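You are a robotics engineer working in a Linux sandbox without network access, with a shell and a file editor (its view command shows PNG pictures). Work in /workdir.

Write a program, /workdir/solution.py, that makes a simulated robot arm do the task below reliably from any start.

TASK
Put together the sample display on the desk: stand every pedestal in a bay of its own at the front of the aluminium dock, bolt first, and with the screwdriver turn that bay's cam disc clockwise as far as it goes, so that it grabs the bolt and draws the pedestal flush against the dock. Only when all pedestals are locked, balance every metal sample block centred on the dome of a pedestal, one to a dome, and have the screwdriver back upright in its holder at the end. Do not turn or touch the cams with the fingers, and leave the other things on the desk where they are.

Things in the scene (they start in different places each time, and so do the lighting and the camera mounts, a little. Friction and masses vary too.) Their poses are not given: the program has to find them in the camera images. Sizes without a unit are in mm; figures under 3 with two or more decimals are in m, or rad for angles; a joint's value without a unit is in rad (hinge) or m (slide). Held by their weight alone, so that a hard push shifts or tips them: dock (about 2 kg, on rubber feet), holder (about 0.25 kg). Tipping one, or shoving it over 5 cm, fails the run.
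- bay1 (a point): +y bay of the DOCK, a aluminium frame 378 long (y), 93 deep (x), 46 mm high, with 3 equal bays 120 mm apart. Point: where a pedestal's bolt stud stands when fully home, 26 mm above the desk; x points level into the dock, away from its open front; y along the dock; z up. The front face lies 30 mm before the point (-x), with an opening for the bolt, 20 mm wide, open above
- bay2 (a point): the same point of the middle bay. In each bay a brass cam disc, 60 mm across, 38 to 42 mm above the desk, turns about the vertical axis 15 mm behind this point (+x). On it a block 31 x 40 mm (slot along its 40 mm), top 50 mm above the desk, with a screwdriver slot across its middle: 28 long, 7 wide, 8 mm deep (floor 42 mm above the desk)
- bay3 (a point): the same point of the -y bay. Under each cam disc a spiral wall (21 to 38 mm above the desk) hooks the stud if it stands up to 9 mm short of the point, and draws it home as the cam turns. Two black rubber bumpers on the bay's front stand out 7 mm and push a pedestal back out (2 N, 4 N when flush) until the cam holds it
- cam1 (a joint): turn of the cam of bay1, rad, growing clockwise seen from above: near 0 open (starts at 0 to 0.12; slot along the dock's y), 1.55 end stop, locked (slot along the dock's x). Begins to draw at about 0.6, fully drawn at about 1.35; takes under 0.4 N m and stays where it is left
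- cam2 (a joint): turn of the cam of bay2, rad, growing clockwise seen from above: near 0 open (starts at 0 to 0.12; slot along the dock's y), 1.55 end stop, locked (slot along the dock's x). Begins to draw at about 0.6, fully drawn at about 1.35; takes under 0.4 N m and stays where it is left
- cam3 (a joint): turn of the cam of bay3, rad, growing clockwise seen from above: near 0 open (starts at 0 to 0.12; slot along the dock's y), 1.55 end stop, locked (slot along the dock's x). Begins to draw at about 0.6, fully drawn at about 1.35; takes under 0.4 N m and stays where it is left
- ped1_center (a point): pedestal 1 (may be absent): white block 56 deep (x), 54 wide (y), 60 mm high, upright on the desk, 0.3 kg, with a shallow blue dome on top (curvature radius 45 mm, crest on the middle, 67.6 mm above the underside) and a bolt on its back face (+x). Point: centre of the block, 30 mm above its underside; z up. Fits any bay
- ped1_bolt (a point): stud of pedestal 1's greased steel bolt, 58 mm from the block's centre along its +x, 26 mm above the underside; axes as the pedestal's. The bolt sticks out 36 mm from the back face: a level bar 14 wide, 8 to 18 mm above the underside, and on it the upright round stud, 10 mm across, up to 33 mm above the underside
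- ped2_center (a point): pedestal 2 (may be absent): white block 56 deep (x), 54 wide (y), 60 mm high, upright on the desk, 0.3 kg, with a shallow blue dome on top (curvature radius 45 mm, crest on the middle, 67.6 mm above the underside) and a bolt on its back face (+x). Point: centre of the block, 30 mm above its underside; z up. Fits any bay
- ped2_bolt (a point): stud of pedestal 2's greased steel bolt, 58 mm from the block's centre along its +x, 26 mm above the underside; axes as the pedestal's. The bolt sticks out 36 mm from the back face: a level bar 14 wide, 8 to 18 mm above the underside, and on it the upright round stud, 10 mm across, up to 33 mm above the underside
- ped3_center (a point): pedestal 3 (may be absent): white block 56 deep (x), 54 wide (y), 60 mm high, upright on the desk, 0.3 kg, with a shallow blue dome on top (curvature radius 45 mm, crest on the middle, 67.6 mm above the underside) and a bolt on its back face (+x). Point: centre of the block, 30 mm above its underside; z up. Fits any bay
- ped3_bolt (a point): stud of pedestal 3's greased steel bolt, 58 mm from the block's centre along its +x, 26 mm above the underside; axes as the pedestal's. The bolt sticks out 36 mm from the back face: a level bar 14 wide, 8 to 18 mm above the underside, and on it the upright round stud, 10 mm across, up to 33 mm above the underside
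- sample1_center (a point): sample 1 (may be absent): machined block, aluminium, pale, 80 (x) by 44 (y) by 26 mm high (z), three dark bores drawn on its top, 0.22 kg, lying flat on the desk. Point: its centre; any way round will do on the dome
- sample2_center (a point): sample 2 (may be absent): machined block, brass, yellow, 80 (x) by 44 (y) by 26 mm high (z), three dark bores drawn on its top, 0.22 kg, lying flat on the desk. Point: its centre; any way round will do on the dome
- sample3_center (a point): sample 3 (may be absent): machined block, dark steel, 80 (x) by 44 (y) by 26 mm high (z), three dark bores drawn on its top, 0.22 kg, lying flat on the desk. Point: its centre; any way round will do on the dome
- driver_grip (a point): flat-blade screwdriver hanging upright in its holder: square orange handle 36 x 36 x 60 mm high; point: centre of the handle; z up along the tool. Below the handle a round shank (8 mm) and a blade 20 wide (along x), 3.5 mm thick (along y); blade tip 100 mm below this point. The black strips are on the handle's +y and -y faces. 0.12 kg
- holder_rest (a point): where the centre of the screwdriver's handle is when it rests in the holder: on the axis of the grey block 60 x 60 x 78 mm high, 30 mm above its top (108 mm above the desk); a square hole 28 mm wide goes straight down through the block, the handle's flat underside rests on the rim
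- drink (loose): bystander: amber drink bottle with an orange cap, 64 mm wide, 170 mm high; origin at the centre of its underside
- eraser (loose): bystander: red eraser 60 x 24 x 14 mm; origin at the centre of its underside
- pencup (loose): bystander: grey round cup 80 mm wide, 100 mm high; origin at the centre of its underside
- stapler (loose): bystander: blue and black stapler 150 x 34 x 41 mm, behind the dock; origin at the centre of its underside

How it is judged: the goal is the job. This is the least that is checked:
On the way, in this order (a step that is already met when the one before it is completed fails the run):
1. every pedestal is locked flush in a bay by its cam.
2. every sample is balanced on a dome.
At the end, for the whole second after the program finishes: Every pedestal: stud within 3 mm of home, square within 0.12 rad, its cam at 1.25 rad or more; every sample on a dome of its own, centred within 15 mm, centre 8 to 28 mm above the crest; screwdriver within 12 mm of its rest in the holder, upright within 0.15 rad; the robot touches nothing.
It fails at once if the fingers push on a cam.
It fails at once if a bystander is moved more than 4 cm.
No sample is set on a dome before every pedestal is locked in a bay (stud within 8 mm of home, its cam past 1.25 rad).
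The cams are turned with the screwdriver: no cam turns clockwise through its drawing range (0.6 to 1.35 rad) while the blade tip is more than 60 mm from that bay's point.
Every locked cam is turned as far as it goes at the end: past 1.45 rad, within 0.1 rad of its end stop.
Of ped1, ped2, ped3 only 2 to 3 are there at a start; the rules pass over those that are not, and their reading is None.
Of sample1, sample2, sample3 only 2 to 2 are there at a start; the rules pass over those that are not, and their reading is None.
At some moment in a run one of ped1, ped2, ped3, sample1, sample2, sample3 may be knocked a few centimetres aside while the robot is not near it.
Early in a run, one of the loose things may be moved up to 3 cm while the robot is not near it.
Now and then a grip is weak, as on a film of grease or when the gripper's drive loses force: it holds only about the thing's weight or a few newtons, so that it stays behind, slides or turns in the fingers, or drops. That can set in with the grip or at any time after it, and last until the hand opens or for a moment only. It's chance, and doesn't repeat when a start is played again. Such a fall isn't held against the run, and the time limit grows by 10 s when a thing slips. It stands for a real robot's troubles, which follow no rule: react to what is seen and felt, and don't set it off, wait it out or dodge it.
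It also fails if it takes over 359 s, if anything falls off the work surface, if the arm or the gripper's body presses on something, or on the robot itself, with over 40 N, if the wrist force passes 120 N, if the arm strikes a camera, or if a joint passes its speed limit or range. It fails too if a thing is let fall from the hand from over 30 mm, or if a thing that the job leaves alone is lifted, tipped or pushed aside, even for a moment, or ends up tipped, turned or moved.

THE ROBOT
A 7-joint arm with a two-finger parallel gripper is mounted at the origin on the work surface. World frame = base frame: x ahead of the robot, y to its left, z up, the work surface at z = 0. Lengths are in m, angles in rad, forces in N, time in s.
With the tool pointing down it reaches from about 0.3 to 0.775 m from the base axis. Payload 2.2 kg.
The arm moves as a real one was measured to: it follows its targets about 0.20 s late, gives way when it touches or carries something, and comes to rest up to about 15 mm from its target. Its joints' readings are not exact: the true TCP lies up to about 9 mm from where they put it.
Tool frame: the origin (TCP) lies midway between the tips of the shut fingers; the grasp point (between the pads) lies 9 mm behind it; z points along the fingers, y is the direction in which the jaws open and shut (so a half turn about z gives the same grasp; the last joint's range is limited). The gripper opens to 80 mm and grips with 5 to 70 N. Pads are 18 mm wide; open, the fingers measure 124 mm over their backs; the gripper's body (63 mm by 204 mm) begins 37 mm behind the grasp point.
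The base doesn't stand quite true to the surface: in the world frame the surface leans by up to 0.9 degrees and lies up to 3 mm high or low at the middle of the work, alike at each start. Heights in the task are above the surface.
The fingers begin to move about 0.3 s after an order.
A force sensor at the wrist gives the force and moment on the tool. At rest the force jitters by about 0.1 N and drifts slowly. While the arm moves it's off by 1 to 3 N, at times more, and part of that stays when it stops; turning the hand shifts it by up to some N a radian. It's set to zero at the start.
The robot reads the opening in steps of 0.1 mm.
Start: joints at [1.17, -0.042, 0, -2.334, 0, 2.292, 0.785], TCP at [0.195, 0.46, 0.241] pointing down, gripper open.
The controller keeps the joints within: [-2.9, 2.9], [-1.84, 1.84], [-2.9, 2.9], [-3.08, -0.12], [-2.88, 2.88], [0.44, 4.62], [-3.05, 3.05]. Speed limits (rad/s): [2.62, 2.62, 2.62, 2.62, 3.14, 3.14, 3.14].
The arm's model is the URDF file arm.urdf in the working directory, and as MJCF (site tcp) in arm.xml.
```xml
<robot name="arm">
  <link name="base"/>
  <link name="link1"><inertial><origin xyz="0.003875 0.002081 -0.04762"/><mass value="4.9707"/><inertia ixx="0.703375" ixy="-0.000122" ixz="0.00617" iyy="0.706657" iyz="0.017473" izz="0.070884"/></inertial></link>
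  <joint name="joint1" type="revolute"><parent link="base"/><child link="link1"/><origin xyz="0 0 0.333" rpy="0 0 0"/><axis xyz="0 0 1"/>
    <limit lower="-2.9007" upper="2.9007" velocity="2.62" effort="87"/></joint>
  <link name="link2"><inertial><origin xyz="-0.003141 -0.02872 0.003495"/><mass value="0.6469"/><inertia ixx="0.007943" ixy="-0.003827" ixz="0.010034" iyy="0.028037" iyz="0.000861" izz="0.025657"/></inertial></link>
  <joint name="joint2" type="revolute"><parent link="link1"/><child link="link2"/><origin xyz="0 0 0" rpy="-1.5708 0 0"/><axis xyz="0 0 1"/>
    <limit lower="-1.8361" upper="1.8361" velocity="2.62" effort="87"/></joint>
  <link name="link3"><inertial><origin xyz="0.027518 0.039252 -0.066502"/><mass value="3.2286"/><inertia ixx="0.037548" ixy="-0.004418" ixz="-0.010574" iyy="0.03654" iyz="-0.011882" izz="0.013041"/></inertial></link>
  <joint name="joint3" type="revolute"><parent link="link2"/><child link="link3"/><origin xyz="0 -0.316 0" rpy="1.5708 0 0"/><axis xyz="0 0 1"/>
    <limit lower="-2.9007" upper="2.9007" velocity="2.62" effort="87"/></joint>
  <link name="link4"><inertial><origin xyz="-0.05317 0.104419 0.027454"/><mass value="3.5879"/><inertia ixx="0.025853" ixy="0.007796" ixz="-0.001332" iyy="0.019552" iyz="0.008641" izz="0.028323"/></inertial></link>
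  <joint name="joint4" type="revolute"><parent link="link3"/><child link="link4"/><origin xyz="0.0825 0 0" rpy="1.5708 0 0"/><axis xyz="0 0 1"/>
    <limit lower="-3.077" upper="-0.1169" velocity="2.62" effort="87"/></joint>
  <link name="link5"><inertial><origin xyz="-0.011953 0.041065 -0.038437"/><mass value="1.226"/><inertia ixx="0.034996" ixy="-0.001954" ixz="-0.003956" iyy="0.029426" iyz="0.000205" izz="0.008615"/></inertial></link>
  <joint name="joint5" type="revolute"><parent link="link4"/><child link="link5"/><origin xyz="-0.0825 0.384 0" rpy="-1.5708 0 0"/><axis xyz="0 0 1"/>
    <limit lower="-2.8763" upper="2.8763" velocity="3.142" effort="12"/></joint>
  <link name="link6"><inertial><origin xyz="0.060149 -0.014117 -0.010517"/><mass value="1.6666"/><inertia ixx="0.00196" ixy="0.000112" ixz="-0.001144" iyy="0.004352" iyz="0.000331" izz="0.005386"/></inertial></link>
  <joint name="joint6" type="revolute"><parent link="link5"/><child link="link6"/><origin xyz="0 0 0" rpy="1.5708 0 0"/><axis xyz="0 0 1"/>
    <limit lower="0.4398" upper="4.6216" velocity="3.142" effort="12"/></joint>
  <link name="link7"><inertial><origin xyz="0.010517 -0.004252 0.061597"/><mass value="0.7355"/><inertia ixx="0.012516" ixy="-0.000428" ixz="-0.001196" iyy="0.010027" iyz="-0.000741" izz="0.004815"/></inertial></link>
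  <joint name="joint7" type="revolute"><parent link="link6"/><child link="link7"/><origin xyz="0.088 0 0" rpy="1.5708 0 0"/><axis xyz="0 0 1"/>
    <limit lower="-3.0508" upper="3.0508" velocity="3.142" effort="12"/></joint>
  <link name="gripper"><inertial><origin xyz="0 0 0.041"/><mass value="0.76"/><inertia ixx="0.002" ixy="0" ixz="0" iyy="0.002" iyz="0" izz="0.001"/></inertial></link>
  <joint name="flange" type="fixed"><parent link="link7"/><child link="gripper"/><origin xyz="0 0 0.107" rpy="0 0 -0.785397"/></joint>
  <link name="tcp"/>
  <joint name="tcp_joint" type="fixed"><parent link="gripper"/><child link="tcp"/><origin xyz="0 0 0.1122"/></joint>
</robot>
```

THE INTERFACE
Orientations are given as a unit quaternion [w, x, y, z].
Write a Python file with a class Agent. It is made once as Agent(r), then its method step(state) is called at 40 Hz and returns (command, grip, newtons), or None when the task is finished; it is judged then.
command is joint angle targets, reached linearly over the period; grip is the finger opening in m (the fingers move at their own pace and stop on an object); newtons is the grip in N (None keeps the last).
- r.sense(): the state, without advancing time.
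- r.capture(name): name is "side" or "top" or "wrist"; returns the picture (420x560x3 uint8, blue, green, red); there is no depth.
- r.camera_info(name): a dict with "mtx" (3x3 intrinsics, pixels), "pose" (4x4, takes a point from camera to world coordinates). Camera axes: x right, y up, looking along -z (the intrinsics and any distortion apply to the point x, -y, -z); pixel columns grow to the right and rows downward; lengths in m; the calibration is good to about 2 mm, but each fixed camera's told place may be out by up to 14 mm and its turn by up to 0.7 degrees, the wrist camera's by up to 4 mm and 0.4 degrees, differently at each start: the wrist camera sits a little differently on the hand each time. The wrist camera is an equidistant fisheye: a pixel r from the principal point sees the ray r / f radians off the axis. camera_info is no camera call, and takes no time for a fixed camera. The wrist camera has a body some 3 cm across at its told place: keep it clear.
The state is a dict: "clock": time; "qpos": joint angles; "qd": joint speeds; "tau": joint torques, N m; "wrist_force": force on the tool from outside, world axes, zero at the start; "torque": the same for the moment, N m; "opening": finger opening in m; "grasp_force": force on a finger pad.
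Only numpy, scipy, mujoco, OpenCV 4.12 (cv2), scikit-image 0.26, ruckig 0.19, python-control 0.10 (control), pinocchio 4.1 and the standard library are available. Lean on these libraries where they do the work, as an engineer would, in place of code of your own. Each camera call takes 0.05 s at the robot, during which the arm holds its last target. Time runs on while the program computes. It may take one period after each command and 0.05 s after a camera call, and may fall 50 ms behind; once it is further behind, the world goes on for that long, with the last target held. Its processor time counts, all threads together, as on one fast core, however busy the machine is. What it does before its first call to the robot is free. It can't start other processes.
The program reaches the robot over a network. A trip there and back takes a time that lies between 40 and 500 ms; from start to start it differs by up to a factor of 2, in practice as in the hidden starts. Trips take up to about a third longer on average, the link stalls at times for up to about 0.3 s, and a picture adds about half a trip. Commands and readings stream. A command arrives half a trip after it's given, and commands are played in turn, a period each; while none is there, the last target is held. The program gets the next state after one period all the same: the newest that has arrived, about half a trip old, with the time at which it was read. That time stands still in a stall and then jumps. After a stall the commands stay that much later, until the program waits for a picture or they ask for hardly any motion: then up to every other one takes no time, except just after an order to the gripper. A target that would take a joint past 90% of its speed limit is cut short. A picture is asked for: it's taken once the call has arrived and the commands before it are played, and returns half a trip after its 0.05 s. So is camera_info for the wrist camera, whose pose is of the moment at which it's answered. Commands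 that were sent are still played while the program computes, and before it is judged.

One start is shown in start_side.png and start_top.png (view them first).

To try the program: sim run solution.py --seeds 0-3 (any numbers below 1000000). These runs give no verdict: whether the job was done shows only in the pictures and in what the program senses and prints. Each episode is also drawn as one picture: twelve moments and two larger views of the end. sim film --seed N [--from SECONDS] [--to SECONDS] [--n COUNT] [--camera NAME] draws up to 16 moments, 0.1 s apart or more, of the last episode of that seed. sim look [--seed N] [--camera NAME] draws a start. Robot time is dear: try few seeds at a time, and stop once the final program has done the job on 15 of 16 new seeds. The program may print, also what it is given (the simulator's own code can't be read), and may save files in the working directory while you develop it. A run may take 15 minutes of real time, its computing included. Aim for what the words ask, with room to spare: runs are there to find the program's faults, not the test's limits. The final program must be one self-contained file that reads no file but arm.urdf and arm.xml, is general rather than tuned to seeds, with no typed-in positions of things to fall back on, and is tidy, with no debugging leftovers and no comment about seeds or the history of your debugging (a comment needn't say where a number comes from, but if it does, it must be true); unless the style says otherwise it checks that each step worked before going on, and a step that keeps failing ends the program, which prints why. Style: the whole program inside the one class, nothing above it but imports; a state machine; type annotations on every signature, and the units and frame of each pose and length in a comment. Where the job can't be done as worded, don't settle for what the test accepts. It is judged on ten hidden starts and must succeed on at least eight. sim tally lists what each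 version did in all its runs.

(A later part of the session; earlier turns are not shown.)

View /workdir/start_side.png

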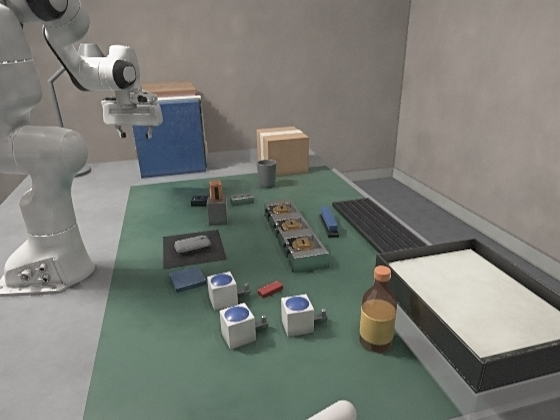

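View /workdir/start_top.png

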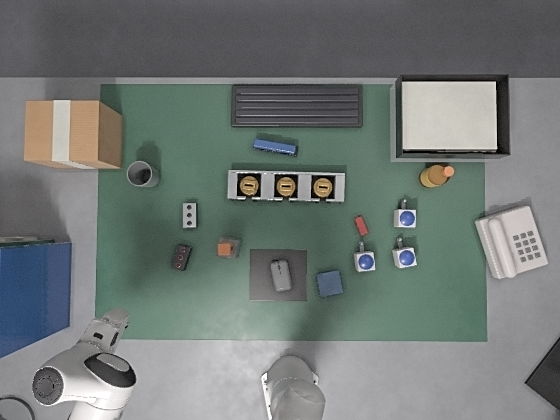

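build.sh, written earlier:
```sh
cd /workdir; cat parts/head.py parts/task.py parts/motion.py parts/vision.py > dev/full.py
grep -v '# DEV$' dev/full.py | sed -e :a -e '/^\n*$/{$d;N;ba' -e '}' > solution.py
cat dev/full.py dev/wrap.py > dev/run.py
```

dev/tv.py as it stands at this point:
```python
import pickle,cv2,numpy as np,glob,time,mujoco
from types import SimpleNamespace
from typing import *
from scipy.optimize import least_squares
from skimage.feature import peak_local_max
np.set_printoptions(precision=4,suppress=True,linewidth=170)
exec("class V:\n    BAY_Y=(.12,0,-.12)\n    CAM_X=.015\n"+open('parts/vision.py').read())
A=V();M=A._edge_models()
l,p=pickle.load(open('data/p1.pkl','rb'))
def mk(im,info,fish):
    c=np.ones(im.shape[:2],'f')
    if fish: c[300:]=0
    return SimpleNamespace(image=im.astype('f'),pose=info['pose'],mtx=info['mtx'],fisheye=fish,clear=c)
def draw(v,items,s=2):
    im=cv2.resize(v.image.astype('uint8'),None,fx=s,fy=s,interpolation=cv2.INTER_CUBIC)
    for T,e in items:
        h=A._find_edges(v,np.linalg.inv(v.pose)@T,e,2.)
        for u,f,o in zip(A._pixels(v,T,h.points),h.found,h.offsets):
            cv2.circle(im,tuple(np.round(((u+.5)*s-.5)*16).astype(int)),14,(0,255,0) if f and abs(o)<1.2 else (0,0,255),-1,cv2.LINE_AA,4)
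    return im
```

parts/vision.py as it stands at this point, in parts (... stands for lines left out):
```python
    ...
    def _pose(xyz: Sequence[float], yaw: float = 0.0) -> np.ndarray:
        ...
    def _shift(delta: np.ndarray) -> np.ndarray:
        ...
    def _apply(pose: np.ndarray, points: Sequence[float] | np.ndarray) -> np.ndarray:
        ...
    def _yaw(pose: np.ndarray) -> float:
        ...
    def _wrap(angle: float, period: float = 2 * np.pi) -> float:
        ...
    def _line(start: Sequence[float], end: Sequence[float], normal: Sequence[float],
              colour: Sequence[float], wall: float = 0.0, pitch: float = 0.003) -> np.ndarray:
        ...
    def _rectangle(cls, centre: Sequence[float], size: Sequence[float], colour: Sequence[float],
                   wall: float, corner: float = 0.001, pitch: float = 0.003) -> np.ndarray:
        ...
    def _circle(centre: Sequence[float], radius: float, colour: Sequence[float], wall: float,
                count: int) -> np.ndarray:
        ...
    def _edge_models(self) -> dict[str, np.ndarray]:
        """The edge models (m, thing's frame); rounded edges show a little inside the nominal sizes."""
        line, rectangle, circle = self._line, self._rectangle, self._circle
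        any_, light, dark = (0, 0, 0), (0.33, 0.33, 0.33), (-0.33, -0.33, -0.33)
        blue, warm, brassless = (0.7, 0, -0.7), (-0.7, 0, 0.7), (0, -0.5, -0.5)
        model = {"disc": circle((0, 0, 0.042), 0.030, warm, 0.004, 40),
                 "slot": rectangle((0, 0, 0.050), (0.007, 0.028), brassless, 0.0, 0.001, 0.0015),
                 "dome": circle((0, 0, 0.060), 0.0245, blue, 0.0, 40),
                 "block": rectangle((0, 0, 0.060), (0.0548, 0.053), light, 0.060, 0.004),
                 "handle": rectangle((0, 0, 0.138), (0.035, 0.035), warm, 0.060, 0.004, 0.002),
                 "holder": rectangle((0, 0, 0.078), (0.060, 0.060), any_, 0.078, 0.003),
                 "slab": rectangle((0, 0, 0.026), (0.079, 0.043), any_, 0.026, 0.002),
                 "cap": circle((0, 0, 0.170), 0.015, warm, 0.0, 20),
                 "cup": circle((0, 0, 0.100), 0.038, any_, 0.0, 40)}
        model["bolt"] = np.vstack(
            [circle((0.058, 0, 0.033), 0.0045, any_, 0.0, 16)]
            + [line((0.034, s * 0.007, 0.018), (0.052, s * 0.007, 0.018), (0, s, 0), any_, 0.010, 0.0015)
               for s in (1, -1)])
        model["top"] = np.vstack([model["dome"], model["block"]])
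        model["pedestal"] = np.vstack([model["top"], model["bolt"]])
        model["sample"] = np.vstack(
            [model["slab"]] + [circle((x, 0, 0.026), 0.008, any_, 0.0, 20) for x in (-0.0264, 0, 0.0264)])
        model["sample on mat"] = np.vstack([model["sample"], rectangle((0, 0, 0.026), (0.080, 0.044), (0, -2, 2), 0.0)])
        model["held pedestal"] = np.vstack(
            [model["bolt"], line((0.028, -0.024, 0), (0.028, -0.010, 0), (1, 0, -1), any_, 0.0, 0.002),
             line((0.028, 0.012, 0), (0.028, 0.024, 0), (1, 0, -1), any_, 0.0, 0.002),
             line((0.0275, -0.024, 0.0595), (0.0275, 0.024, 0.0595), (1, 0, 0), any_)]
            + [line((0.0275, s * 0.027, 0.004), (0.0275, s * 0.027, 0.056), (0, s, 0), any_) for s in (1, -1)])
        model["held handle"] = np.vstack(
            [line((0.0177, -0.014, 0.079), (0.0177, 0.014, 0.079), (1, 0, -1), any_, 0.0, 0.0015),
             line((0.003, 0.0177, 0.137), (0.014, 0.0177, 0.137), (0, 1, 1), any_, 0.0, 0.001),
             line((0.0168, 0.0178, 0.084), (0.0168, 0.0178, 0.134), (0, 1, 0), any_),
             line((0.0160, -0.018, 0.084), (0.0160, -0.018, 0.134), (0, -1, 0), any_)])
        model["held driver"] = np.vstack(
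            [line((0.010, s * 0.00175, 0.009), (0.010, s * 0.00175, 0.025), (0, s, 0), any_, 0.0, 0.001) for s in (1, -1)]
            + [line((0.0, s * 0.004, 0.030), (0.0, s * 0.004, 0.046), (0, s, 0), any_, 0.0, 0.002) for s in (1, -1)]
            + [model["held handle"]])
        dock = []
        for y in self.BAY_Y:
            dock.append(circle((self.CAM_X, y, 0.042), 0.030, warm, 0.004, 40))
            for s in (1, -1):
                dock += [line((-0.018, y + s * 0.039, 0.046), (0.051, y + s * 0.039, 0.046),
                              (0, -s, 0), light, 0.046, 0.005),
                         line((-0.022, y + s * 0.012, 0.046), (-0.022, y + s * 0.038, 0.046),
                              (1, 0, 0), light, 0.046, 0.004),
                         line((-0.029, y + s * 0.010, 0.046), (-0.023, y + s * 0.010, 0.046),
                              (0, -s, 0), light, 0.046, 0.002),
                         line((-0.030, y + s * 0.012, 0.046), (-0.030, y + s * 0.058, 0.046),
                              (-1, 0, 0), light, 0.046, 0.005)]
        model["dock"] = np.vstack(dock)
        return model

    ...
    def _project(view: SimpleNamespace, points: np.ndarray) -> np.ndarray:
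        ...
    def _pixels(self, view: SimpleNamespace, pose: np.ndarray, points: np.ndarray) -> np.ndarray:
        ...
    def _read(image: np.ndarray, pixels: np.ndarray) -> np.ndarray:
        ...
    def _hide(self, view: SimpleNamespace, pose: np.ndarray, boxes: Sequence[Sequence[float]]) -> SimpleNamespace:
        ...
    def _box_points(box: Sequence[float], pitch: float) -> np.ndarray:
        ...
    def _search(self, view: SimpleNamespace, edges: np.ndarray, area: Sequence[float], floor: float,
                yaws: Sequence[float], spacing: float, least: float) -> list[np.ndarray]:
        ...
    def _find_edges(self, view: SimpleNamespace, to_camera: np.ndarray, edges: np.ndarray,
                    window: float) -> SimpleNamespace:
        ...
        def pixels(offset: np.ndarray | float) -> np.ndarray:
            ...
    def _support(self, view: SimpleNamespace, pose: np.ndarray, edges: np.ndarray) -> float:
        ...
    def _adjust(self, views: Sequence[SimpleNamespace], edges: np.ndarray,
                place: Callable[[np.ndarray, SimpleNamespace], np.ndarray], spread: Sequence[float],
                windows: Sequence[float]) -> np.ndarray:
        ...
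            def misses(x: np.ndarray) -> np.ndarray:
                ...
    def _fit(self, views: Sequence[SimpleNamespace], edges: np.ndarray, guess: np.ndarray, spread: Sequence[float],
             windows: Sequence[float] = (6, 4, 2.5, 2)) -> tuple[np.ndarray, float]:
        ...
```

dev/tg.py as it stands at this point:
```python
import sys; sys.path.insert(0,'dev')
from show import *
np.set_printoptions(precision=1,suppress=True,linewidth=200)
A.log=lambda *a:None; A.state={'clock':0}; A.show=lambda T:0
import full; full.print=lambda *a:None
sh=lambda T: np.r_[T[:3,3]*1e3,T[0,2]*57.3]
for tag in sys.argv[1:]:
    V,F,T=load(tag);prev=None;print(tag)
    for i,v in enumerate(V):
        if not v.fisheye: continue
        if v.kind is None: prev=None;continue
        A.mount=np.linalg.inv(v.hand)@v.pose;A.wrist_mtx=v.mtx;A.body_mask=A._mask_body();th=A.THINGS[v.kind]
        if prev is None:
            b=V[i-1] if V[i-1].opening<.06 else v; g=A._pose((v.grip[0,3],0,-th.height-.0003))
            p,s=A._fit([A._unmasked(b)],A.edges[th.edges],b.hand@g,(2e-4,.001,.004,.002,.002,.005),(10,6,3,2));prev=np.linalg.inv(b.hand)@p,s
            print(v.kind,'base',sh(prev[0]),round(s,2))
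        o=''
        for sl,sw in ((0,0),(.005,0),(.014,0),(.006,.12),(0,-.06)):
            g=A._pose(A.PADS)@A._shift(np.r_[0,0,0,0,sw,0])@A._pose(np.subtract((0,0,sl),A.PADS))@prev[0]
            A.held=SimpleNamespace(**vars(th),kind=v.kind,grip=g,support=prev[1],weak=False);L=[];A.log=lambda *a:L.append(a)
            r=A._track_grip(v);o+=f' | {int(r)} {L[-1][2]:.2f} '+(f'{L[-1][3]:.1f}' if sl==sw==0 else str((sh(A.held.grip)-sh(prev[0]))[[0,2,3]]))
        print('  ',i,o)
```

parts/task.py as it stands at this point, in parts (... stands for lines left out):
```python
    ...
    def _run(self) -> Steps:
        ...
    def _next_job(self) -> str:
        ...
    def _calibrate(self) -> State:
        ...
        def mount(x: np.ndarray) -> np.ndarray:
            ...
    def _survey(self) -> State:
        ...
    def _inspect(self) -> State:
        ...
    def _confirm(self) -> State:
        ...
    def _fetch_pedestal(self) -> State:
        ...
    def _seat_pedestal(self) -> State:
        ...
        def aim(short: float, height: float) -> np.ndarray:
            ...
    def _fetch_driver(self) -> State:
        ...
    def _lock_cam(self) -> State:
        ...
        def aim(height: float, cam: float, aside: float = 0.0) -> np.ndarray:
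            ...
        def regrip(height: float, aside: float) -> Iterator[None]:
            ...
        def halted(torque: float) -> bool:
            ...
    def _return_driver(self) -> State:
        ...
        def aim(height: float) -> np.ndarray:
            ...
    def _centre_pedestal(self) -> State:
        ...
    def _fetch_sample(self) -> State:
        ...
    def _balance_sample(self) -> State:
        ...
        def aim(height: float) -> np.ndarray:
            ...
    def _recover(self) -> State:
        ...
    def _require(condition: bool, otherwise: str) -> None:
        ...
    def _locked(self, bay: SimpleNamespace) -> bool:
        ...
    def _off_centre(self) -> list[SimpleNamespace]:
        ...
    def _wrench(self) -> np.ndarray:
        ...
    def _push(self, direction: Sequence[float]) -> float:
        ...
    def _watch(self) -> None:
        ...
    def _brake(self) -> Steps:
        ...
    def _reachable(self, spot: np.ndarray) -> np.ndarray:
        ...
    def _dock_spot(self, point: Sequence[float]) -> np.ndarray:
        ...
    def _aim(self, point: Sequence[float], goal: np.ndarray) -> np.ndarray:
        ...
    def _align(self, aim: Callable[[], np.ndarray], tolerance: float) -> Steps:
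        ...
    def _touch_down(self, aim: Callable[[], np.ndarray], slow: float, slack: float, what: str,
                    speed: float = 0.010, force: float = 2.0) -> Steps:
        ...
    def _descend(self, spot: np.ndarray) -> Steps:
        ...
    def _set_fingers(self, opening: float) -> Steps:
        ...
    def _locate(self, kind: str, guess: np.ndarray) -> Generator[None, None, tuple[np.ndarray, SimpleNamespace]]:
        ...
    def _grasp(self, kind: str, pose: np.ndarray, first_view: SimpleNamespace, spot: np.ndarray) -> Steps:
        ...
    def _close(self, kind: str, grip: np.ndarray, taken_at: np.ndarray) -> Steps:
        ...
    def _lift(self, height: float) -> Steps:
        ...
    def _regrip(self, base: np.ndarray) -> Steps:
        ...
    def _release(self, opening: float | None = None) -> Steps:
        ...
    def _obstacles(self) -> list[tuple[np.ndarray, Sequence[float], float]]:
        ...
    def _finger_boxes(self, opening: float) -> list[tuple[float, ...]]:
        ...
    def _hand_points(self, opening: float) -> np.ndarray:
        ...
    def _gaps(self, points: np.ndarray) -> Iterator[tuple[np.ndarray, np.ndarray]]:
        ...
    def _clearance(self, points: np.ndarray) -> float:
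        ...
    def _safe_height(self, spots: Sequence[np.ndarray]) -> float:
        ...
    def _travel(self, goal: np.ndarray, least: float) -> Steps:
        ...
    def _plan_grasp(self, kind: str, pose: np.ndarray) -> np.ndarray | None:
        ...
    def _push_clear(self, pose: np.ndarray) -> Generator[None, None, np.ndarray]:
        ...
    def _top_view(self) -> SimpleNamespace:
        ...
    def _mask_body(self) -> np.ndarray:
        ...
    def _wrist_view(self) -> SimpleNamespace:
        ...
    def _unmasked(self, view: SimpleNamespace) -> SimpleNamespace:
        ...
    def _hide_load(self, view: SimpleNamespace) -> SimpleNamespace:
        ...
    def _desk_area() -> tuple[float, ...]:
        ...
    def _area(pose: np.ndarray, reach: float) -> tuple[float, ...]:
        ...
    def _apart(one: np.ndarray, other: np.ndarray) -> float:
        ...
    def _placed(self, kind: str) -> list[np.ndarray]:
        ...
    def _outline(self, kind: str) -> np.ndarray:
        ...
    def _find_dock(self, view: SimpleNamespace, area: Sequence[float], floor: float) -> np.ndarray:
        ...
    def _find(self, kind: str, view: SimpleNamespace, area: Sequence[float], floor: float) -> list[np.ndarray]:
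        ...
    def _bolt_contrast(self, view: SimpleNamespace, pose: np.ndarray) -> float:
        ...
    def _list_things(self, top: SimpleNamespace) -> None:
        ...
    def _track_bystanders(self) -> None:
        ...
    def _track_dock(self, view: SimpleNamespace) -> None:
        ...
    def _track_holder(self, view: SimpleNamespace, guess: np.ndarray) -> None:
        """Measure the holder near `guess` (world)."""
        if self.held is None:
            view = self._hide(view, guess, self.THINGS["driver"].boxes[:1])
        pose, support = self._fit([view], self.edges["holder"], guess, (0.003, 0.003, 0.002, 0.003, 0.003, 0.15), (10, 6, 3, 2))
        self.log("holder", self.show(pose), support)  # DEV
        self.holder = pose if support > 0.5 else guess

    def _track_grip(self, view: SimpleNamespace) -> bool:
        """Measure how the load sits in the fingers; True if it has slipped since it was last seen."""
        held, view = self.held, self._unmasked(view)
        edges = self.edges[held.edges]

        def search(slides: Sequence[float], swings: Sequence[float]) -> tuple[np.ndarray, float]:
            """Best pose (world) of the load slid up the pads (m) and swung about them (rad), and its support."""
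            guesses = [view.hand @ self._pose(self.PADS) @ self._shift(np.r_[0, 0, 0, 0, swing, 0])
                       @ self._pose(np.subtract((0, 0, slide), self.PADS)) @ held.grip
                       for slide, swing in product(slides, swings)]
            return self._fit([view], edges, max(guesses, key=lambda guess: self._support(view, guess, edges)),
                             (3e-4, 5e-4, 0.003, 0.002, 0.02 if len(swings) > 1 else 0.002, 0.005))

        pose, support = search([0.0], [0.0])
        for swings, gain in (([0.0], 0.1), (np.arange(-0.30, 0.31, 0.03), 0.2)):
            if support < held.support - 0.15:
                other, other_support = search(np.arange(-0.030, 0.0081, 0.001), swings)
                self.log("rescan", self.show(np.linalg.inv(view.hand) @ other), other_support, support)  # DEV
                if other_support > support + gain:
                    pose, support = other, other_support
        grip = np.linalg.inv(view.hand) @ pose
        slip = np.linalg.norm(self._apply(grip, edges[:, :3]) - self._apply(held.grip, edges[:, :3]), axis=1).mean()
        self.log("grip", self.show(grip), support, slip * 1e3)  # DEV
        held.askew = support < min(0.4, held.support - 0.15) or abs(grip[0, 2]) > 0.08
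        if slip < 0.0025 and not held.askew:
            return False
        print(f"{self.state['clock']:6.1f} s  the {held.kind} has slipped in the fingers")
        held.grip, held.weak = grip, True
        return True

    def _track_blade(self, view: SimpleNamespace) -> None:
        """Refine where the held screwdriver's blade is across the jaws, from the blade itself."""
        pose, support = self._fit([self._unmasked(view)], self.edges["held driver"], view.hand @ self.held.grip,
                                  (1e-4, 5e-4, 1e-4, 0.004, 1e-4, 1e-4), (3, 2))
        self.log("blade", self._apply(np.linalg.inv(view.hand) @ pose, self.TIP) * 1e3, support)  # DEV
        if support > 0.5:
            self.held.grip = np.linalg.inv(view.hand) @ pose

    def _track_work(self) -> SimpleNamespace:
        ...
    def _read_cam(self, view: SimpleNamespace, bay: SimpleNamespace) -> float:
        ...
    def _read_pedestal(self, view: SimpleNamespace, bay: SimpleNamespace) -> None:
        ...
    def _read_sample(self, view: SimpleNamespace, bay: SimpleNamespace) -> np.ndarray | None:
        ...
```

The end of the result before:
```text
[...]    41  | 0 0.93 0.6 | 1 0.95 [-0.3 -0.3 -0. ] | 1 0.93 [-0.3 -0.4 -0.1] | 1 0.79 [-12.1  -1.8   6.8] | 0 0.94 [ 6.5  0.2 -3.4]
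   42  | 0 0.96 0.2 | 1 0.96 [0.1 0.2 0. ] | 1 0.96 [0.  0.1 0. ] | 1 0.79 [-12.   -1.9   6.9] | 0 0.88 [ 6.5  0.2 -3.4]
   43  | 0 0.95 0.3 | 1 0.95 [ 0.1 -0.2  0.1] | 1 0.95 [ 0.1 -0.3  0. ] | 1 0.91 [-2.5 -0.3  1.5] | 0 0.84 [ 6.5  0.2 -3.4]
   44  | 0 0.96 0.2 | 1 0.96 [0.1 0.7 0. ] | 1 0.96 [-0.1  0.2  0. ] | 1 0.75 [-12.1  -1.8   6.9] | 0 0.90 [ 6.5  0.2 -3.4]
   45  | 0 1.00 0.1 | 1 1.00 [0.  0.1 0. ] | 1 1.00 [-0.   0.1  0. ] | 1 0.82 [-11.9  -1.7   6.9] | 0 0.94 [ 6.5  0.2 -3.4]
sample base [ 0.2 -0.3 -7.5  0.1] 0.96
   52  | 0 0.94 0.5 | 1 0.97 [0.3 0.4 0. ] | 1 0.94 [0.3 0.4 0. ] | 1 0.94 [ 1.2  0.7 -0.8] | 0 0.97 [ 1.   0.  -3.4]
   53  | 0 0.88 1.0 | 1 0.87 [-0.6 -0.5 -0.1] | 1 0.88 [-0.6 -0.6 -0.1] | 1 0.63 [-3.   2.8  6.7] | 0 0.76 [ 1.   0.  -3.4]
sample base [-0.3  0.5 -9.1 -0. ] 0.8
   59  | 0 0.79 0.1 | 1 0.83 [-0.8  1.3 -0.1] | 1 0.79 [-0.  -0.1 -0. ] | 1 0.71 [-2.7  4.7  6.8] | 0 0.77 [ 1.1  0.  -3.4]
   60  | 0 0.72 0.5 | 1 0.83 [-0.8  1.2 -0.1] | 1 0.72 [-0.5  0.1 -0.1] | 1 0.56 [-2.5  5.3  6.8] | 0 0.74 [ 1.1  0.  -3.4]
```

```bash
cd /workdir; python - <<'E'
exec(open('dev/ed.py').read())
T='parts/task.py'
s=open('parts/vision.py').read();a=s.index('        model["held pedestal"]');b=s.index('        model["held handle"]')
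open('parts/vision.py','w').write(s[:a]+'''        rim = circle((0, 0, 0.060), 0.0247, blue, 0.0, 90)
        model["held pedestal"] = np.vstack(
            [model["bolt"][::2], rim[rim[:, 0] > 0.006], circle((0.058, 0, 0.033), 0.0047, any_, 0.0, 16),
             line((0.0648, -0.006, 0.018), (0.0648, 0.006, 0.018), (1, 0, 0), any_, 0.0, 0.001),
             line((0.0278, -0.024, 0.0005), (0.0278, -0.010, 0.0005), (1, 0, -1), any_, 0.0, 0.002),
             line((0.0278, 0.012, 0.0005), (0.0278, 0.024, 0.0005), (1, 0, -1), any_, 0.0, 0.002)]
            + [line((0.0272, s * 0.027, 0.004), (0.0272, s * 0.027, 0.056), (0, s, 0), any_, 0.0, 0.006) for s in (1, -1)])
'''+s[b:])
sub('parts/vision.py',[("(0, 1, 1), any_, 0.0, 0.001)","(0, 1, 1), any_, 0.0, 0.0006)"),("(0.003, 0.0177, 0.137), (0.014,","(0.007, 0.0177, 0.137), (0.015,"),
("(0, 1, 0), any_),\n","(0, 1, 0), any_, 0.0, 0.004),\n"),("(0, -1, 0), any_)])","(0, -1, 0), any_, 0.0, 0.006)])")])
swap(T,'_track_grip','''
    def _track_grip(self, view: SimpleNamespace) -> bool:
        """Measure how the load sits in the fingers; True if it has slipped since it was last seen."""
        held, view = self.held, self._unmasked(view)
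        edges = self.edges[held.edges]

        def hanging(slip: np.ndarray) -> np.ndarray:
            """Pose (world) of the load after a slip: x, y, z (m, hand axes) and a swing (rad) about the pads."""
            return view.hand @ self._shift(np.r_[self.PADS + slip[:3], 0, slip[3], 0]) @ self._pose(
                np.negative(self.PADS)) @ held.grip

        def refine(start: np.ndarray) -> tuple[np.ndarray, float]:
            slip = start + self._adjust([view], edges, lambda x, _: np.linalg.inv(view.pose) @ hanging(start + x),
                                        (3e-4, 5e-4, 0.004, 0.02), (9, 6, 3, 2))
            return slip, self._support(view, hanging(slip), edges)

        slip, support = refine(np.zeros(4))
        if support < held.support - 0.15:
            starts = [np.array([0, 0, slide, swing])
                      for slide, swing in product(np.arange(-0.030, 0.0081, 0.001), np.arange(-0.28, 0.29, 0.04))]
            other, other_support = refine(max(starts, key=lambda start: self._support(view, hanging(start), edges)))
            self.log("rescan", other * (1e3, 1e3, 1e3, 57.3), other_support, support)  # DEV
            if other_support > support + 0.1:
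                slip, support = other, other_support
        self.log("grip", slip * (1e3, 1e3, 1e3, 57.3), support)  # DEV
        lost = support < min(0.4, held.support - 0.15)
        slipped = lost or abs(slip[2]) > 0.0025 or abs(slip[3]) > 0.04
        if slipped:
            print(f"{self.state['clock']:6.1f} s  the {held.kind} has slipped in the fingers")
            held.grip, held.weak = np.linalg.inv(view.hand) @ hanging(slip), True
        held.askew = lost or abs(held.grip[0, 2]) > 0.09
        return slipped
''')
sub('dev/tg.py',[("(f'{L[-1][3]:.1f}' if sl==sw==0","(f'{L[-1][1][2:]}' if sl==sw==0")])
E
sh build.sh;for t in 074116_426 074116_444 073340_427; do python dev/tg.py $t > o_$t.txt & done; wait; cat o_0*.txt; rm o_0*.txt
```

```text
073340_427
pedestal base [ -0.2  -0.1 -29.2  -0. ] 0.9
   7  | 0 0.92 [-0.3  0.2] | 1 0.92 [-0.4 -0.2  0.2] | 1 0.92 [-0.4 -0.3  0.1] | 1 0.92 [-0.5  0.2  0.6] | 1 0.92 [-0.3 -0.5 -0. ]
   8  | 0 0.88 [-0.5  0.1] | 1 0.87 [-0.5 -0.5  0.2] | 1 0.87 [-0.5 -0.6  0. ] | 1 0.92 [-0.8  0.   0.6] | 1 0.87 [-0.4 -0.7 -0.1]
   9  | 0 0.88 [0.2 0.1] | 1 0.89 [0.2 0.2 0.1] | 1 0.89 [0.2 0.2 0.1] | 1 0.90 [0.1 0.6 0.4] | 1 0.88 [ 0.2 -0.  -0.1]
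pedestal base [  0.2   0.1 -29.5   0.1] 0.85
   14  | 0 0.90 [0.5 0.7] | 1 0.90 [-0.4  0.5  0.7] | 1 0.94 [-0.5  0.2  0.5] | 1 0.91 [-0.6  0.8  1.1] | 1 0.90 [-0.4  0.3  0.6]
   15  | 0 0.81 [0.4 0.6] | 1 0.81 [-0.5  0.4  0.6] | 1 0.82 [-0.4  0.6  0.6] | 1 0.81 [-0.7  0.8  1.1] | 1 0.81 [-0.3  0.4  0.4]
   16  | 0 0.92 [0.9 1.1] | 1 0.92 [-0.7  1.   1.1] | 1 0.92 [-0.7  1.   1.1] | 1 0.93 [-0.9  1.4  1.5] | 1 0.92 [-0.6  0.7  0.9]
pedestal base [  8.6  -0.  -29.4  -0.1] 0.86
   23  | 0 0.88 [-0.2  0.2] | 1 0.88 [-0.4 -0.3  0.2] | 1 0.88 [-0.4 -0.2  0.2] | 1 0.89 [-0.6  0.1  0.5] | 1 0.88 [-0.4 -0.4  0.1]
   24  | 0 0.86 [0.1 0.1] | 1 0.87 [-0.1  0.1  0.1] | 1 0.89 [-0.1  0.2  0.2] | 1 0.89 [-0.2  0.5  0.5] | 1 0.89 [ 0.1 -0.2 -0.2]
   25  | 0 0.96 [0.9 0.4] | 1 0.97 [0.1 0.8 0.4] | 1 0.96 [0.1 1.  0.5] | 1 0.94 [0.  1.2 0.7] | 1 0.95 [0.2 0.5 0.2]
driver base [ -0.3  -0.7 -97.3  -0.2] 0.89
   32  | 0 0.98 [-1.1  1.1] | 1 0.98 [-2.2 -1.   1. ] | 1 0.95 [ 0.1 -0.5 -0.3] | 1 0.88 [-6.9 -0.7  4. ] | 1 1.00 [-0.2 -0.6 -0.1]
   33  | 0 0.98 [-0.8  0.5] | 1 0.98 [-1.2 -0.8  0.5] | 1 0.98 [-0.8 -0.8  0.2] | 1 0.86 [-6.1 -0.4  3.6] | 0 1.00 [ 6.4  0.2 -3.4]
   34  | 0 1.00 [-0.9  0.3] | 1 1.00 [-0.7 -0.9  0.2] | 1 1.00 [-0.4 -0.9  0. ] | 1 0.90 [-5.8 -0.6  3.4] | 1 1.00 [ 0.3 -0.9 -0.4]
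   35  | 0 0.91 [-0.7  1.4] | 1 0.89 [-2.5 -0.5  1.2] | 1 0.84 [ 5.1  1.3 -3. ] | 1 0.80 [-7.3 -0.5  4.1] | 1 0.81 [ 0.7  0.3 -0.6]
   36  | 0 1.00 [-0.8  0.6] | 1 1.00 [-1.5 -0.7  0.6] | 1 1.00 [ 4.8  0.9 -2.9] | 1 0.88 [-6.1 -0.3  3.5] | 1 1.00 [-0.2 -0.6 -0.1]
   37  | 0 1.00 [-1.   0.2] | 1 1.00 [-0.6 -0.9  0.1] | 1 1.00 [ 4.9  0.5 -2.9] | 1 0.88 [-5.5 -0.6  3.2] | 1 1.00 [ 0.4 -0.9 -0.5]
   38  | 0 0.96 [-0.8  1.2] | 1 0.96 [-2.6 -0.6  1.2] | 1 0.91 [-0.5 -0.4 -0. ] | 1 0.80 [-6.5 -0.4  3.7] | 1 1.00 [-1.8 -0.8  0.6]
   39  | 0 1.00 [-0.9  1.3] | 1 0.98 [-2.6 -0.7  1.2] | 1 0.95 [ 5.   1.1 -3. ] | 1 0.82 [-7.3 -0.6  4.2] | 0 0.87 [ 6.4  0.2 -3.4]
sample base [-0.  -0.4 -7.2 -0.1] 0.92
   45  | 0 0.94 [-0.3 -0.8] | 1 0.94 [ 0.2 -0.3 -0.8] | 1 0.91 [ 0.1 -0.4 -0.7] | 1 0.91 [-0.2 -0.3 -0.2] | 0 0.96 [ 1.   0.  -3.4]
   46  | 0 0.96 [-0.3 -1.1] | 1 0.96 [ 0.3 -0.3 -1. ] | 1 0.96 [ 0.1 -0.4 -0.9] | 1 0.93 [-0.1 -0.2 -0.3] | 0 0.97 [ 1.   0.  -3.4]
sample base [-0.3 -0.4 -6.5 -0.1] 0.95
   53  | 0 0.99 [-0.5 -0.7] | 1 0.99 [ 0.  -0.5 -0.7] | 1 0.99 [-0.  -0.5 -0.6] | 1 0.98 [-0.4 -0.3  0. ] | 1 0.99 [ 0.3 -0.5 -1.1]
   54  | 0 0.96 [-0.5 -0.9] | 1 0.96 [ 0.1 -0.5 -0.8] | 1 0.96 [-0.  -0.6 -0.8] | 1 0.91 [-0.4 -0.2  0.1] | 0 0.94 [ 0.9  0.  -3.4]
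074116_426
pedestal base [ -0.2   0.1 -30.2  -0. ] 0.92
   8  | 0 0.94 [-0.2  0. ] | 1 0.93 [-0.2 -0.1  0.1] | 1 0.93 [-0.2 -0.2  0.1] | 1 0.94 [-0.3  0.3  0.5] | 1 0.93 [-0.1 -0.3 -0. ]
   9  | 0 0.90 [0.  0.2] | 1 0.92 [-0.3  0.1  0.2] | 1 0.89 [-0.2  0.   0.2] | 1 0.94 [-0.5  0.5  0.7] | 1 0.88 [-0.2 -0.2  0. ]
   10  | 0 0.85 [0.1 0.1] | 1 0.86 [-0.1  0.1  0.1] | 1 0.86 [-0.1  0.1  0.1] | 1 0.91 [-0.3  0.6  0.5] | 1 0.83 [-0.  -0.  -0.1]
pedestal base [  0.2   0.  -30.5   0.1] 0.84
   16  | 0 0.85 [-0.   0.3] | 1 0.85 [-0.3  0.   0.3] | 1 0.85 [-0.3  0.   0.2] | 1 0.88 [-0.5  0.4  0.6] | 1 0.85 [-0.2 -0.1  0.2]
   17  | 0 0.91 [-0.1  0.3] | 1 0.90 [-0.4 -0.1  0.3] | 1 0.90 [-0.4 -0.1  0.3] | 1 0.89 [-0.7  0.4  0.8] | 1 0.92 [-0.4 -0.2  0.2]
   18  | 0 0.90 [0.  0.3] | 1 0.90 [-0.3  0.1  0.3] | 1 0.92 [-0.3  0.1  0.3] | 1 0.92 [-0.4  0.4  0.6] | 1 0.92 [-0.2 -0.   0.2]
pedestal base [ -0.3   0.2 -30.6   0.1] 0.94
   24  | 0 0.92 [0.3 0.6] | 1 0.93 [-0.5  0.3  0.7] | 1 0.92 [-0.4  0.3  0.6] | 1 0.94 [-0.7  0.8  1.1] | 1 0.90 [-0.4  0.1  0.4]
   25  | 0 0.85 [0.1 0.6] | 1 0.85 [-0.6  0.2  0.6] | 1 0.85 [-0.5  0.3  0.6] | 1 0.87 [-0.7  0.7  1. ] | 1 0.86 [-0.5 -0.   0.4]
   26  | 0 0.86 [0.2 0.5] | 1 0.87 [-0.5  0.2  0.5] | 1 0.86 [-0.4  0.3  0.5] | 1 0.86 [-0.7  0.6  0.9] | 1 0.86 [-0.4  0.   0.3]
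driver base [ -0.2  -0.4 -98.3  -0.1] 1.0
   33  | 0 1.00 [-0.7  0.1] | 1 1.00 [-0.4 -0.7  0.2] | 1 1.00 [-0.3 -0.7  0.1] | 1 0.94 [-3.6 -0.4  2.2] | 1 1.00 [ 0.2 -0.8 -0.3]
   34  | 0 1.00 [-0.9  0.2] | 1 1.00 [-0.3 -0.9  0. ] | 1 1.00 [-1.4 -0.8  0.7] | 1 0.90 [-4.7 -0.5  2.8] | 1 1.00 [ 0.2 -0.9 -0.3]
   35  | 0 1.00 [-0.6  0.5] | 1 1.00 [-1.  -0.5  0.5] | 1 1.00 [-0.9 -0.5  0.4] | 1 0.96 [-3.8 -0.2  2.3] | 1 1.00 [-0.2 -0.6 -0. ]
   36  | 0 1.00 [-0.5  0.4] | 1 1.00 [-0.9 -0.5  0.5] | 1 1.00 [-0.8 -0.5  0.4] | 1 0.96 [-3.9 -0.2  2.3] | 1 1.00 [-0.2 -0.6 -0. ]
   37  | 0 1.00 [-0.5  0.5] | 1 1.00 [-1.  -0.5  0.5] | 1 1.00 [-1.  -0.5  0.5] | 1 0.96 [-3.9 -0.2  2.3] | 1 1.00 [-0.3 -0.6  0. ]
   38  | 0 1.00 [-0.5  0.5] | 1 1.00 [-1.  -0.5  0.5] | 1 1.00 [-1.  -0.4  0.5] | 1 0.96 [-3.8 -0.2  2.3] | 1 1.00 [-0.3 -0.6  0. ]
074116_444
pedestal base [ -0.7   0.  -30.7   0. ] 0.82
   8  | 0 0.83 [-0.3  0. ] | 1 0.83 [-0.2 -0.3  0. ] | 1 0.85 [-0.3 -0.3  0. ] | 1 0.87 [-0.4  0.2  0.5] | 1 0.81 [-0.2 -0.4 -0.1]
   9  | 0 0.78 [0.1 0.2] | 1 0.78 [0.1 0.2 0.2] | 1 0.80 [-0.   0.2  0.2] | 1 0.78 [-0.   0.5  0.4] | 1 0.78 [ 0.1 -0.   0. ]
   10  | 0 0.89 [0.1 0.2] | 1 0.88 [-0.1  0.1  0.3] | 1 0.89 [-0.1  0.1  0.2] | 1 0.89 [-0.2  0.4  0.6] | 1 0.85 [-0.1 -0.   0.1]
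pedestal base [ -0.    0.3 -30.7   0. ] 0.7
   16  | 0 0.75 [0.1 0.4] | 1 0.78 [-0.4  0.1  0.4] | 1 0.74 [-0.4  0.2  0.4] | 1 0.82 [-0.9  0.9  1.3] | 1 0.76 [-0.4 -0.1  0.3]
   17  | 0 0.73 [-0.1 -0.6] | 1 0.70 [0.3 0.5 0.1] | 1 0.69 [-0.1  0.9  0.6] | 1 0.70 [-0.4  1.6  1.3] | 0 0.73 [ 2.4  0.1 -3.4]
   18  | 0 0.92 [0.4 0.5] | 1 0.91 [-0.2  0.5  0.5] | 1 0.91 [-0.3  0.4  0.5] | 1 0.92 [-0.4  1.   1. ] | 1 0.91 [-0.2  0.3  0.3]
pedestal base [  0.    0.2 -30.9   0.1] 0.72
   24  | 0 0.74 [-0.1  0. ] | 1 0.73 [-0. -0.  0.] | 1 0.79 [-0.2 -0.4 -0.3] | 1 0.73 [-0.9  1.3  1.5] | 1 0.72 [ 0.1 -0.2 -0.1]
   25  | 0 0.75 [0.3 0.1] | 1 0.75 [0.1 0.3 0.1] | 1 0.75 [0.1 0.3 0.1] | 1 0.77 [-0.2  0.9  0.7] | 1 0.75 [ 0.2  0.1 -0.1]
   26  | 0 0.86 [0.3 0.1] | 1 0.87 [0.1 0.3 0.2] | 1 0.87 [0.  0.3 0.2] | 1 0.87 [-0.2  0.8  0.7] | 1 0.84 [ 0.1  0.1 -0. ]
driver base [ -0.2  -0.3 -99.4  -0.1] 0.88
   33  | 1 1.00 [-3.5  0.3] | 1 1.00 [-0.7 -3.5  0.3] | 1 1.00 [-0.6 -3.5  0.2] | 1 1.00 [-0.7 -3.5  0.3] | 1 1.00 [ 0.2 -3.5 -0.3]
driver base [ -0.1  -0.2 -98.8   0. ] 1.0
   35  | 0 1.00 [ 0.  -0.1] | 1 1.00 [ 0.1  0.  -0.1] | 1 1.00 [ 0.1  0.  -0. ] | 1 0.98 [-3.4  0.3  2.1] | 1 1.00 [ 1.1 -0.  -0.6]
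   36  | 0 1.00 [0.  0.4] | 1 1.00 [-0.8  0.1  0.5] | 1 1.00 [-0.8  0.1  0.5] | 1 0.96 [-3.2  0.2  2. ] | 1 1.00 [ 0.4  0.  -0.3]
   37  | 0 0.94 [-0.1 -0.1] | 1 0.94 [ 0.3 -0.1 -0.2] | 1 0.90 [-1.7  0.   1.1] | 1 0.90 [-3.8  0.   2.3] | 0 0.89 [ 6.5  0.2 -3.4]
   38  | 0 0.93 [ 0.6 -0.2] | 1 0.93 [ 0.3  0.6 -0.2] | 1 0.91 [ 0.3  0.5 -0.2] | 1 0.96 [-3.5  0.7  2.2] | 1 0.89 [ 1.4  0.6 -0.8]
   39  | 0 0.98 [0.1 0.2] | 1 0.98 [-0.4  0.1  0.3] | 1 0.98 [-0.4  0.1  0.3] | 1 0.96 [-2.8  0.3  1.8] | 1 0.98 [ 0.8  0.1 -0.5]
   40  | 0 0.92 [-0.6  0.7] | 1 0.92 [-1.3 -0.5  0.8] | 1 0.92 [-1.3 -0.5  0.8] | 1 0.88 [-4.1 -0.2  2.4] | 1 0.88 [ 0.  -0.7 -0.1]
   41  | 0 0.96 [-0.4  1.2] | 1 0.98 [-2.4 -0.3  1.3] | 1 0.98 [-2.4 -0.2  1.3] | 1 0.92 [-4.5  0.1  2.7] | 1 0.98 [-1.2 -0.4  0.5]
   42  | 0 0.98 [0.  0.4] | 1 0.98 [-0.7  0.1  0.4] | 1 1.00 [-0.7  0.1  0.5] | 1 0.96 [-3.1  0.2  1.9] | 1 0.98 [ 0.7  0.  -0.4]
   43  | 0 0.92 [-0.3  0.3] | 1 0.92 [-0.5 -0.2  0.4] | 1 0.92 [-0.9 -0.3  0.6] | 1 0.86 [-4.2 -0.   2.5] | 1 0.92 [ 1.4 -0.3 -0.7]
   44  | 0 0.98 [-0.1  0.9] | 1 0.98 [-1.7 -0.   0.9] | 1 1.00 [-1.6  0.   0.9] | 1 1.00 [-4.1  0.2  2.5] | 1 0.98 [-0.5 -0.   0.2]
   45  | 0 1.00 [-0.1  0.6] | 1 1.00 [-1.  -0.1  0.6] | 1 1.00 [-1.1 -0.   0.6] | 1 0.96 [-3.8  0.2  2.4] | 1 1.00 [ 0.5 -0.1 -0.3]
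sample base [ 0.2 -0.3 -7.5  0.1] 0.96
   52  | 0 0.91 [0.6 1.3] | 1 0.95 [0.2 0.4 0.1] | 1 0.76 [0.2 0.7 1.6] | 1 0.78 [-1.   1.3  4.3] | 1 0.96 [ 0.5  0.4 -0.2]
   53  | 0 0.86 [-0.7 -0.5] | 1 0.86 [-0.3 -0.7 -0.6] | 1 0.87 [-0.3 -0.9 -0.8] | 1 0.77 [-0.9 -0.3  0.9] | 0 0.80 [ 1.   0.  -3.4]
sample base [-0.3  0.5 -9.1 -0. ] 0.8
   59  | 0 0.77 [-0.1 -0.8] | 1 0.83 [-0.2  1.3 -1. ] | 1 0.78 [ 0.  -0.2 -0.8] | 1 0.67 [-0.9  1.9  2.2] | 0 0.82 [ 1.1  0.  -3.4]
   60  | 0 0.84 [ 0.7 -1.4] | 1 0.81 [-0.2  1.3 -1. ] | 1 0.79 [-0.1  0.6 -1.8] | 1 0.72 [-0.8  1.5  0.1] | 0 0.73 [ 1.1  0.  -3.4]
```

```bash
cd /workdir; python - <<'E'
exec(open('dev/ed.py').read())
sub('parts/task.py',[("        slipped = lost or abs(slip[2]) > 0.0025 or abs(slip[3]) > 0.04\n","        slip[3] *= abs(slip[3]) > 0.055  # a smaller swing can't be told from noise\n        slipped = lost or abs(slip[2]) > 0.0025 or slip[3] != 0\n")])
E
sh build.sh; rm data/07*; sim run dev/run.py --seeds 5-7; grep -hE "align|touch|turned|centre|rescan" data/*.log
```

```text
seed 5: ran (228.27 s, 7.67 s of it while the program computed)
  peaks (forces smoothed over 0.04 s; joint_speed as a share of its limit): {'wrist_N': 5.36, 'joint_speed': 0.62}
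  printed:
    tag 075412_423
     226.0 s  done
seed 6: ran (232.17 s, 7.8 s of it while the program computed)
  peaks (forces smoothed over 0.04 s; joint_speed as a share of its limit): {'wrist_N': 6.78, 'joint_speed': 0.65}
  printed:
    tag 075412_429
     210.1 s  the sample has slipped in the fingers
     210.1 s  gripping the sample anew
     229.7 s  done
seed 7: ran (284.44 s, 10.13 s of it while the program computed)
  peaks (forces smoothed over 0.04 s; joint_speed as a share of its limit): {'wrist_N': 14.02, 'joint_speed': 0.68}
  printed:
    tag 075412_444
      47.7 s  seat pedestal failed: the hand ran into something
      48.6 s  recover
      56.0 s  survey
     281.9 s  done
seed 5 drawn, picture: /workdir/pics/film_9_5.png
seed 6 drawn, picture: /workdir/pics/film_9_6.png
seed 7 drawn, picture: /workdir/pics/film_9_7.png
3 run
     24.7 [v9] align (array([-0.3,  0.1,  0.3, -0. ]), 0)
     27.5 [v9] touch the desk in front of the bay True [ 0.456 -0.435 -0.639 -0.666] [-0.2   -0.028  2.039  0.022  0.061  0.013]
     48.9 [v17] align (array([-0.3,  0.2,  0. , -0.1]), 1)
     51.7 [v17] touch the desk in front of the bay True [ 0.076  0.089 -0.402  1.417] [-0.194  0.467  2.174  0.046  0.047  0.014]
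     75.6 [v25] align (array([ 0.3,  1.3, -0.1,  0.1]), 5)
     78.3 [v25] touch the desk in front of the bay True [ 0.078 -0.946 -0.389 -1.185] [-0.356  0.115  2.005  0.065  0.055  0.004]
    102.0 [v34] align (array([ 0.3,  0.4, -0.1, -0.1]), 2)
    103.8 [v34] touch the floor of the slot True [ 0.649 -0.418  1.083  1.571] [-0.174  0.403  2.122  0.014  0.096 -0.011]
    109.8 [v34] turned True 1.845 [ 0.538 -0.019 -0.097  0.012 -0.101  0.429]
    116.6 [v36] align (array([ 0.3, -0.2, -0.1, -0.1]), 1)
    118.6 [v36] touch the floor of the slot True [0.526 0.328 0.913 0.938] [-0.143 -0.003  2.141 -0.003  0.092 -0.003]
    124.4 [v36] turned True 1.846 [ 0.134 -0.337  0.458  0.018  0.013  0.435]
    130.6 [v38] align (array([0.4, 0.2, 0. , 0. ]), 0)
    132.5 [v38] touch the floor of the slot True [ 0.301  0.137  1.222 -0.862] [-0.067 -0.047  2.118 -0.024  0.091  0.008]
    138.5 [v38] turned True 1.847 [ 0.381  0.116 -0.205  0.073 -0.033  0.43 ]
    144.9 [v40] align (array([ 0.2,  0. , -0.1, -0. ]), 0)
    148.6 [v40] touch the holder's rim True [0.708 0.795 0.614 0.698] [-0.677 -0.266  2.023 -0.079  0.128  0.003]
 152.8 s  centre pedestal
    159.9 [v42] centre 4.469 [-0.412 -3.462 -0.05   1.56 ] [-0.263  3.612  0.465  0.663  0.113 -0.005]
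    160.6 [v42] centred [-0.364 -4.583 -0.019  2.587]
 160.6 s  centre pedestal
    168.1 [v42] centre 2.796 [-0.124 -1.818  0.026 -0.106] [ 0.257  3.063  0.049  0.545 -0.014  0.004]
    168.8 [v42] centred [-0.542 -4.774  0.009  3.39 ]
 168.8 s  centre pedestal
    176.1 [v42] centre 3.284 [-0.252 -2.555  0.023  3.556] [ 0.567  2.958 -0.449  0.509 -0.049 -0.044]
    176.8 [v42] centred [-0.22  -4.515  0.028 10.449]
    195.9 [v50] align (array([-0.1, -0.3,  0.1, -0. ]), 0)
    197.6 [v50] touch the dome True [ 0.147  0.427 -0.155  0.305] [-0.173  0.187  1.255  0.019  0.057  0.012]
    216.9 [v57] align (array([ 0.1, -0.4, -0. , -0. ]), 0)
    218.9 [v57] touch the dome True [-0.174  0.422 -0.108  0.453] [-0.429  0.067  1.049  0.01   0.065 -0.003]
     24.7 [v9] align (array([ 0.1,  0.3, -0.4, -0. ]), 0)
     27.6 [v9] touch the desk in front of the bay True [ 0.44  -0.05  -0.849  0.664] [-0.611  0.009  2.207  0.02   0.086  0.011]
     47.8 [v17] rescan [ 0.473  0.138 -0.763 -1.731] 0.722 0.731
     49.5 [v17] align (array([ 0.1,  0.2,  0. , -0.1]), 1)
     52.3 [v17] touch the desk in front of the bay True [-0.197  0.097 -1.045  0.84 ] [-0.53  -0.032  2.056  0.033  0.061  0.011]
     75.7 [v26] align (array([-0.5, -0.1, -0.1, -0.1]), 4)
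     78.5 [v26] touch the desk in front of the bay True [ 0.589  0.515 -0.896  1.486] [-0.301 -0.004  2.181  0.076  0.077  0.022]
    101.6 [v35] align (array([-0.2, -0.2, -0. , -0.1]), 2)
    103.3 [v35] touch the floor of the slot True [0.151 0.317 0.138 1.831] [-0.091  0.464  2.178  0.027  0.094  0.007]
    109.3 [v35] turned True 1.861 [-0.116 -0.148  0.42   0.06   0.028  0.443]
    116.7 [v37] align (array([ 0.4,  0.3, -0.1,  0. ]), 2)
    118.4 [v37] touch the floor of the slot True [ 0.366 -0.154  0.369 -0.508] [-0.341 -0.115  2.381 -0.002  0.088 -0.007]
    124.2 [v37] turned True 1.852 [ 0.493  0.333 -0.212  0.262 -0.124  0.427]
    130.3 [v39] align (array([-0.1,  0. , -0. , -0. ]), 0)
    132.0 [v39] touch the floor of the slot True [0.603 0.224 0.077 0.378] [-0.456  0.156  2.376 -0.006  0.152  0.004]
    138.1 [v39] turned True 1.854 [ 0.529  0.383 -0.06   0.191 -0.114  0.436]
    144.1 [v41] align (array([-0.7,  0.3,  0.4,  0.1]), 0)
    148.1 [v41] touch the holder's rim True [ 0.477 -0.009  0.206 -0.187] [-0.456 -0.     2.338 -0.075  0.193  0.009]
 152.4 s  centre pedestal
    159.3 [v43] centre 2.22 [-0.035 -1.395  0.007  1.376] [-0.112  3.65   0.566  0.644  0.129 -0.067]
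    160.0 [v43] centred [-0.361 -3.719  0.     5.959]
 160.0 s  centre pedestal
    167.2 [v43] centre 2.996 [-0.207 -2.267  0.054 -1.327] [-1.006  3.625  0.855  0.664  0.229  0.09 ]
    167.9 [v43] centred [-0.308 -4.704  0.137  1.697]
 167.9 s  centre pedestal
    175.0 [v43] centre 3.16 [-0.213 -2.302  0.156  4.957] [-0.394  5.313  0.206  0.976 -0.092 -0.091]
    175.9 [v43] centred [ 0.154 -4.16   0.163 13.086]
    194.0 [v50] align (array([-0.2, -0.2, -0. ,  0.1]), 0)
    195.8 [v50] touch the dome True [-0.276  0.479 -0.417 -1.024] [-0.007  0.036  1.187  0.022  0.052 -0.   ]
    221.4 [v59] align (array([ 0.1,  0.4, -0. ,  0.1]), 2)
    223.2 [v59] touch the dome True [-0.503 -0.239 -1.035 -1.917] [-0.142 -0.014  1.425  0.001  0.077  0.006]
     24.9 [v9] align (array([-0.1, -0.1, -0.1, -0.1]), 0)
     27.7 [v9] touch the desk in front of the bay True [0.218 0.181 0.281 0.939] [-0.705 -0.253  2.424 -0.003  0.108  0.013]
     78.4 [v24] align (array([ 0. , -0.5, -0.1, -0.1]), 0)
     81.0 [v24] touch the desk in front of the bay True [ 0.243  0.106 -0.031 -0.02 ] [-0.51   0.339  2.238 -0.016  0.174 -0.014]
    103.2 [v32] align (array([-0.3,  0.5, -0. , -0.1]), 1)
    106.1 [v32] touch the desk in front of the bay True [ 0.236 -0.25  -1.199  1.023] [-0.352 -0.078  2.234  0.006  0.086  0.016]
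    130.1 [v40] align (array([-0.3,  1.7, -0. ,  0. ]), 5)
    132.7 [v40] touch the desk in front of the bay True [-0.111 -1.317 -0.538  2.677] [-1.251 -0.113  2.146  0.046  0.167  0.016]
    156.2 [v49] align (array([ 0.3, -0.1, -0.1, -0.1]), 2)
    158.1 [v49] touch the floor of the slot True [0.671 0.077 1.214 1.028] [-0.391  0.01   2.016  0.019  0.114 -0.004]
    164.1 [v49] turned True 1.855 [ 0.191  0.061 -0.053  0.048 -0.119  0.427]
    170.3 [v51] align (array([-0.6, -0. ,  0.2, -0. ]), 0)
    172.2 [v51] touch the floor of the slot True [0.482 0.13  1.066 0.393] [-0.352  0.224  2.294 -0.     0.104  0.004]
    178.4 [v51] turned True 1.854 [ 0.196  0.141 -0.398  0.128 -0.19   0.431]
    185.9 [v53] align (array([0.2, 0.2, 0.1, 0.1]), 2)
    187.7 [v53] touch the floor of the slot True [ 0.573  0.174  0.635 -1.64 ] [ 0.086  0.267  2.135 -0.001  0.147  0.001]
    193.5 [v53] turned True 1.843 [-0.189 -0.741  0.223 -0.026 -0.083  0.423]
    200.0 [v55] align (array([ 0. ,  0.2,  0.2, -0.2]), 0)
    203.6 [v55] touch the holder's rim True [0.449 0.066 1.267 1.772] [-0.624 -0.308  2.01  -0.068  0.167  0.001]
 208.2 s  centre pedestal
    214.2 [v57] centre 2.033 [-0.102 -1.057  0.025 -0.177] [-0.524  3.362  0.686  0.582  0.086 -0.054]
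    214.9 [v57] centred [-0.389 -1.991  0.036  3.223]
 214.9 s  centre pedestal
    221.6 [v57] centre 2.205 [-0.111 -1.35   0.034  0.07 ] [-0.061  4.844  0.395  0.948  0.014 -0.004]
    222.4 [v57] centred [-0.669 -3.461  0.051  6.143]
 222.4 s  centre pedestal
    231.3 [v57] centre 2.962 [-0.217 -2.321  0.045  5.481] [ 0.679  4.196 -0.795  0.765 -0.161 -0.06 ]
    232.2 [v57] centred [-0.191 -3.901  0.072 13.181]
    253.5 [v64] align (array([-0.1, -0.3,  0.1,  0.2]), 2)
    255.7 [v64] touch the dome True [-0.37   0.468 -2.942 -0.313] [-0.227 -0.046  1.508  0.007  0.081 -0.004]
    273.5 [v71] align (array([-0.3, -0.3,  0.1, -0. ]), 0)
    275.1 [v71] touch the dome True [0.069 0.368 0.031 0.426] [-0.117  0.207  1.172  0.008  0.045 -0.   ]
```

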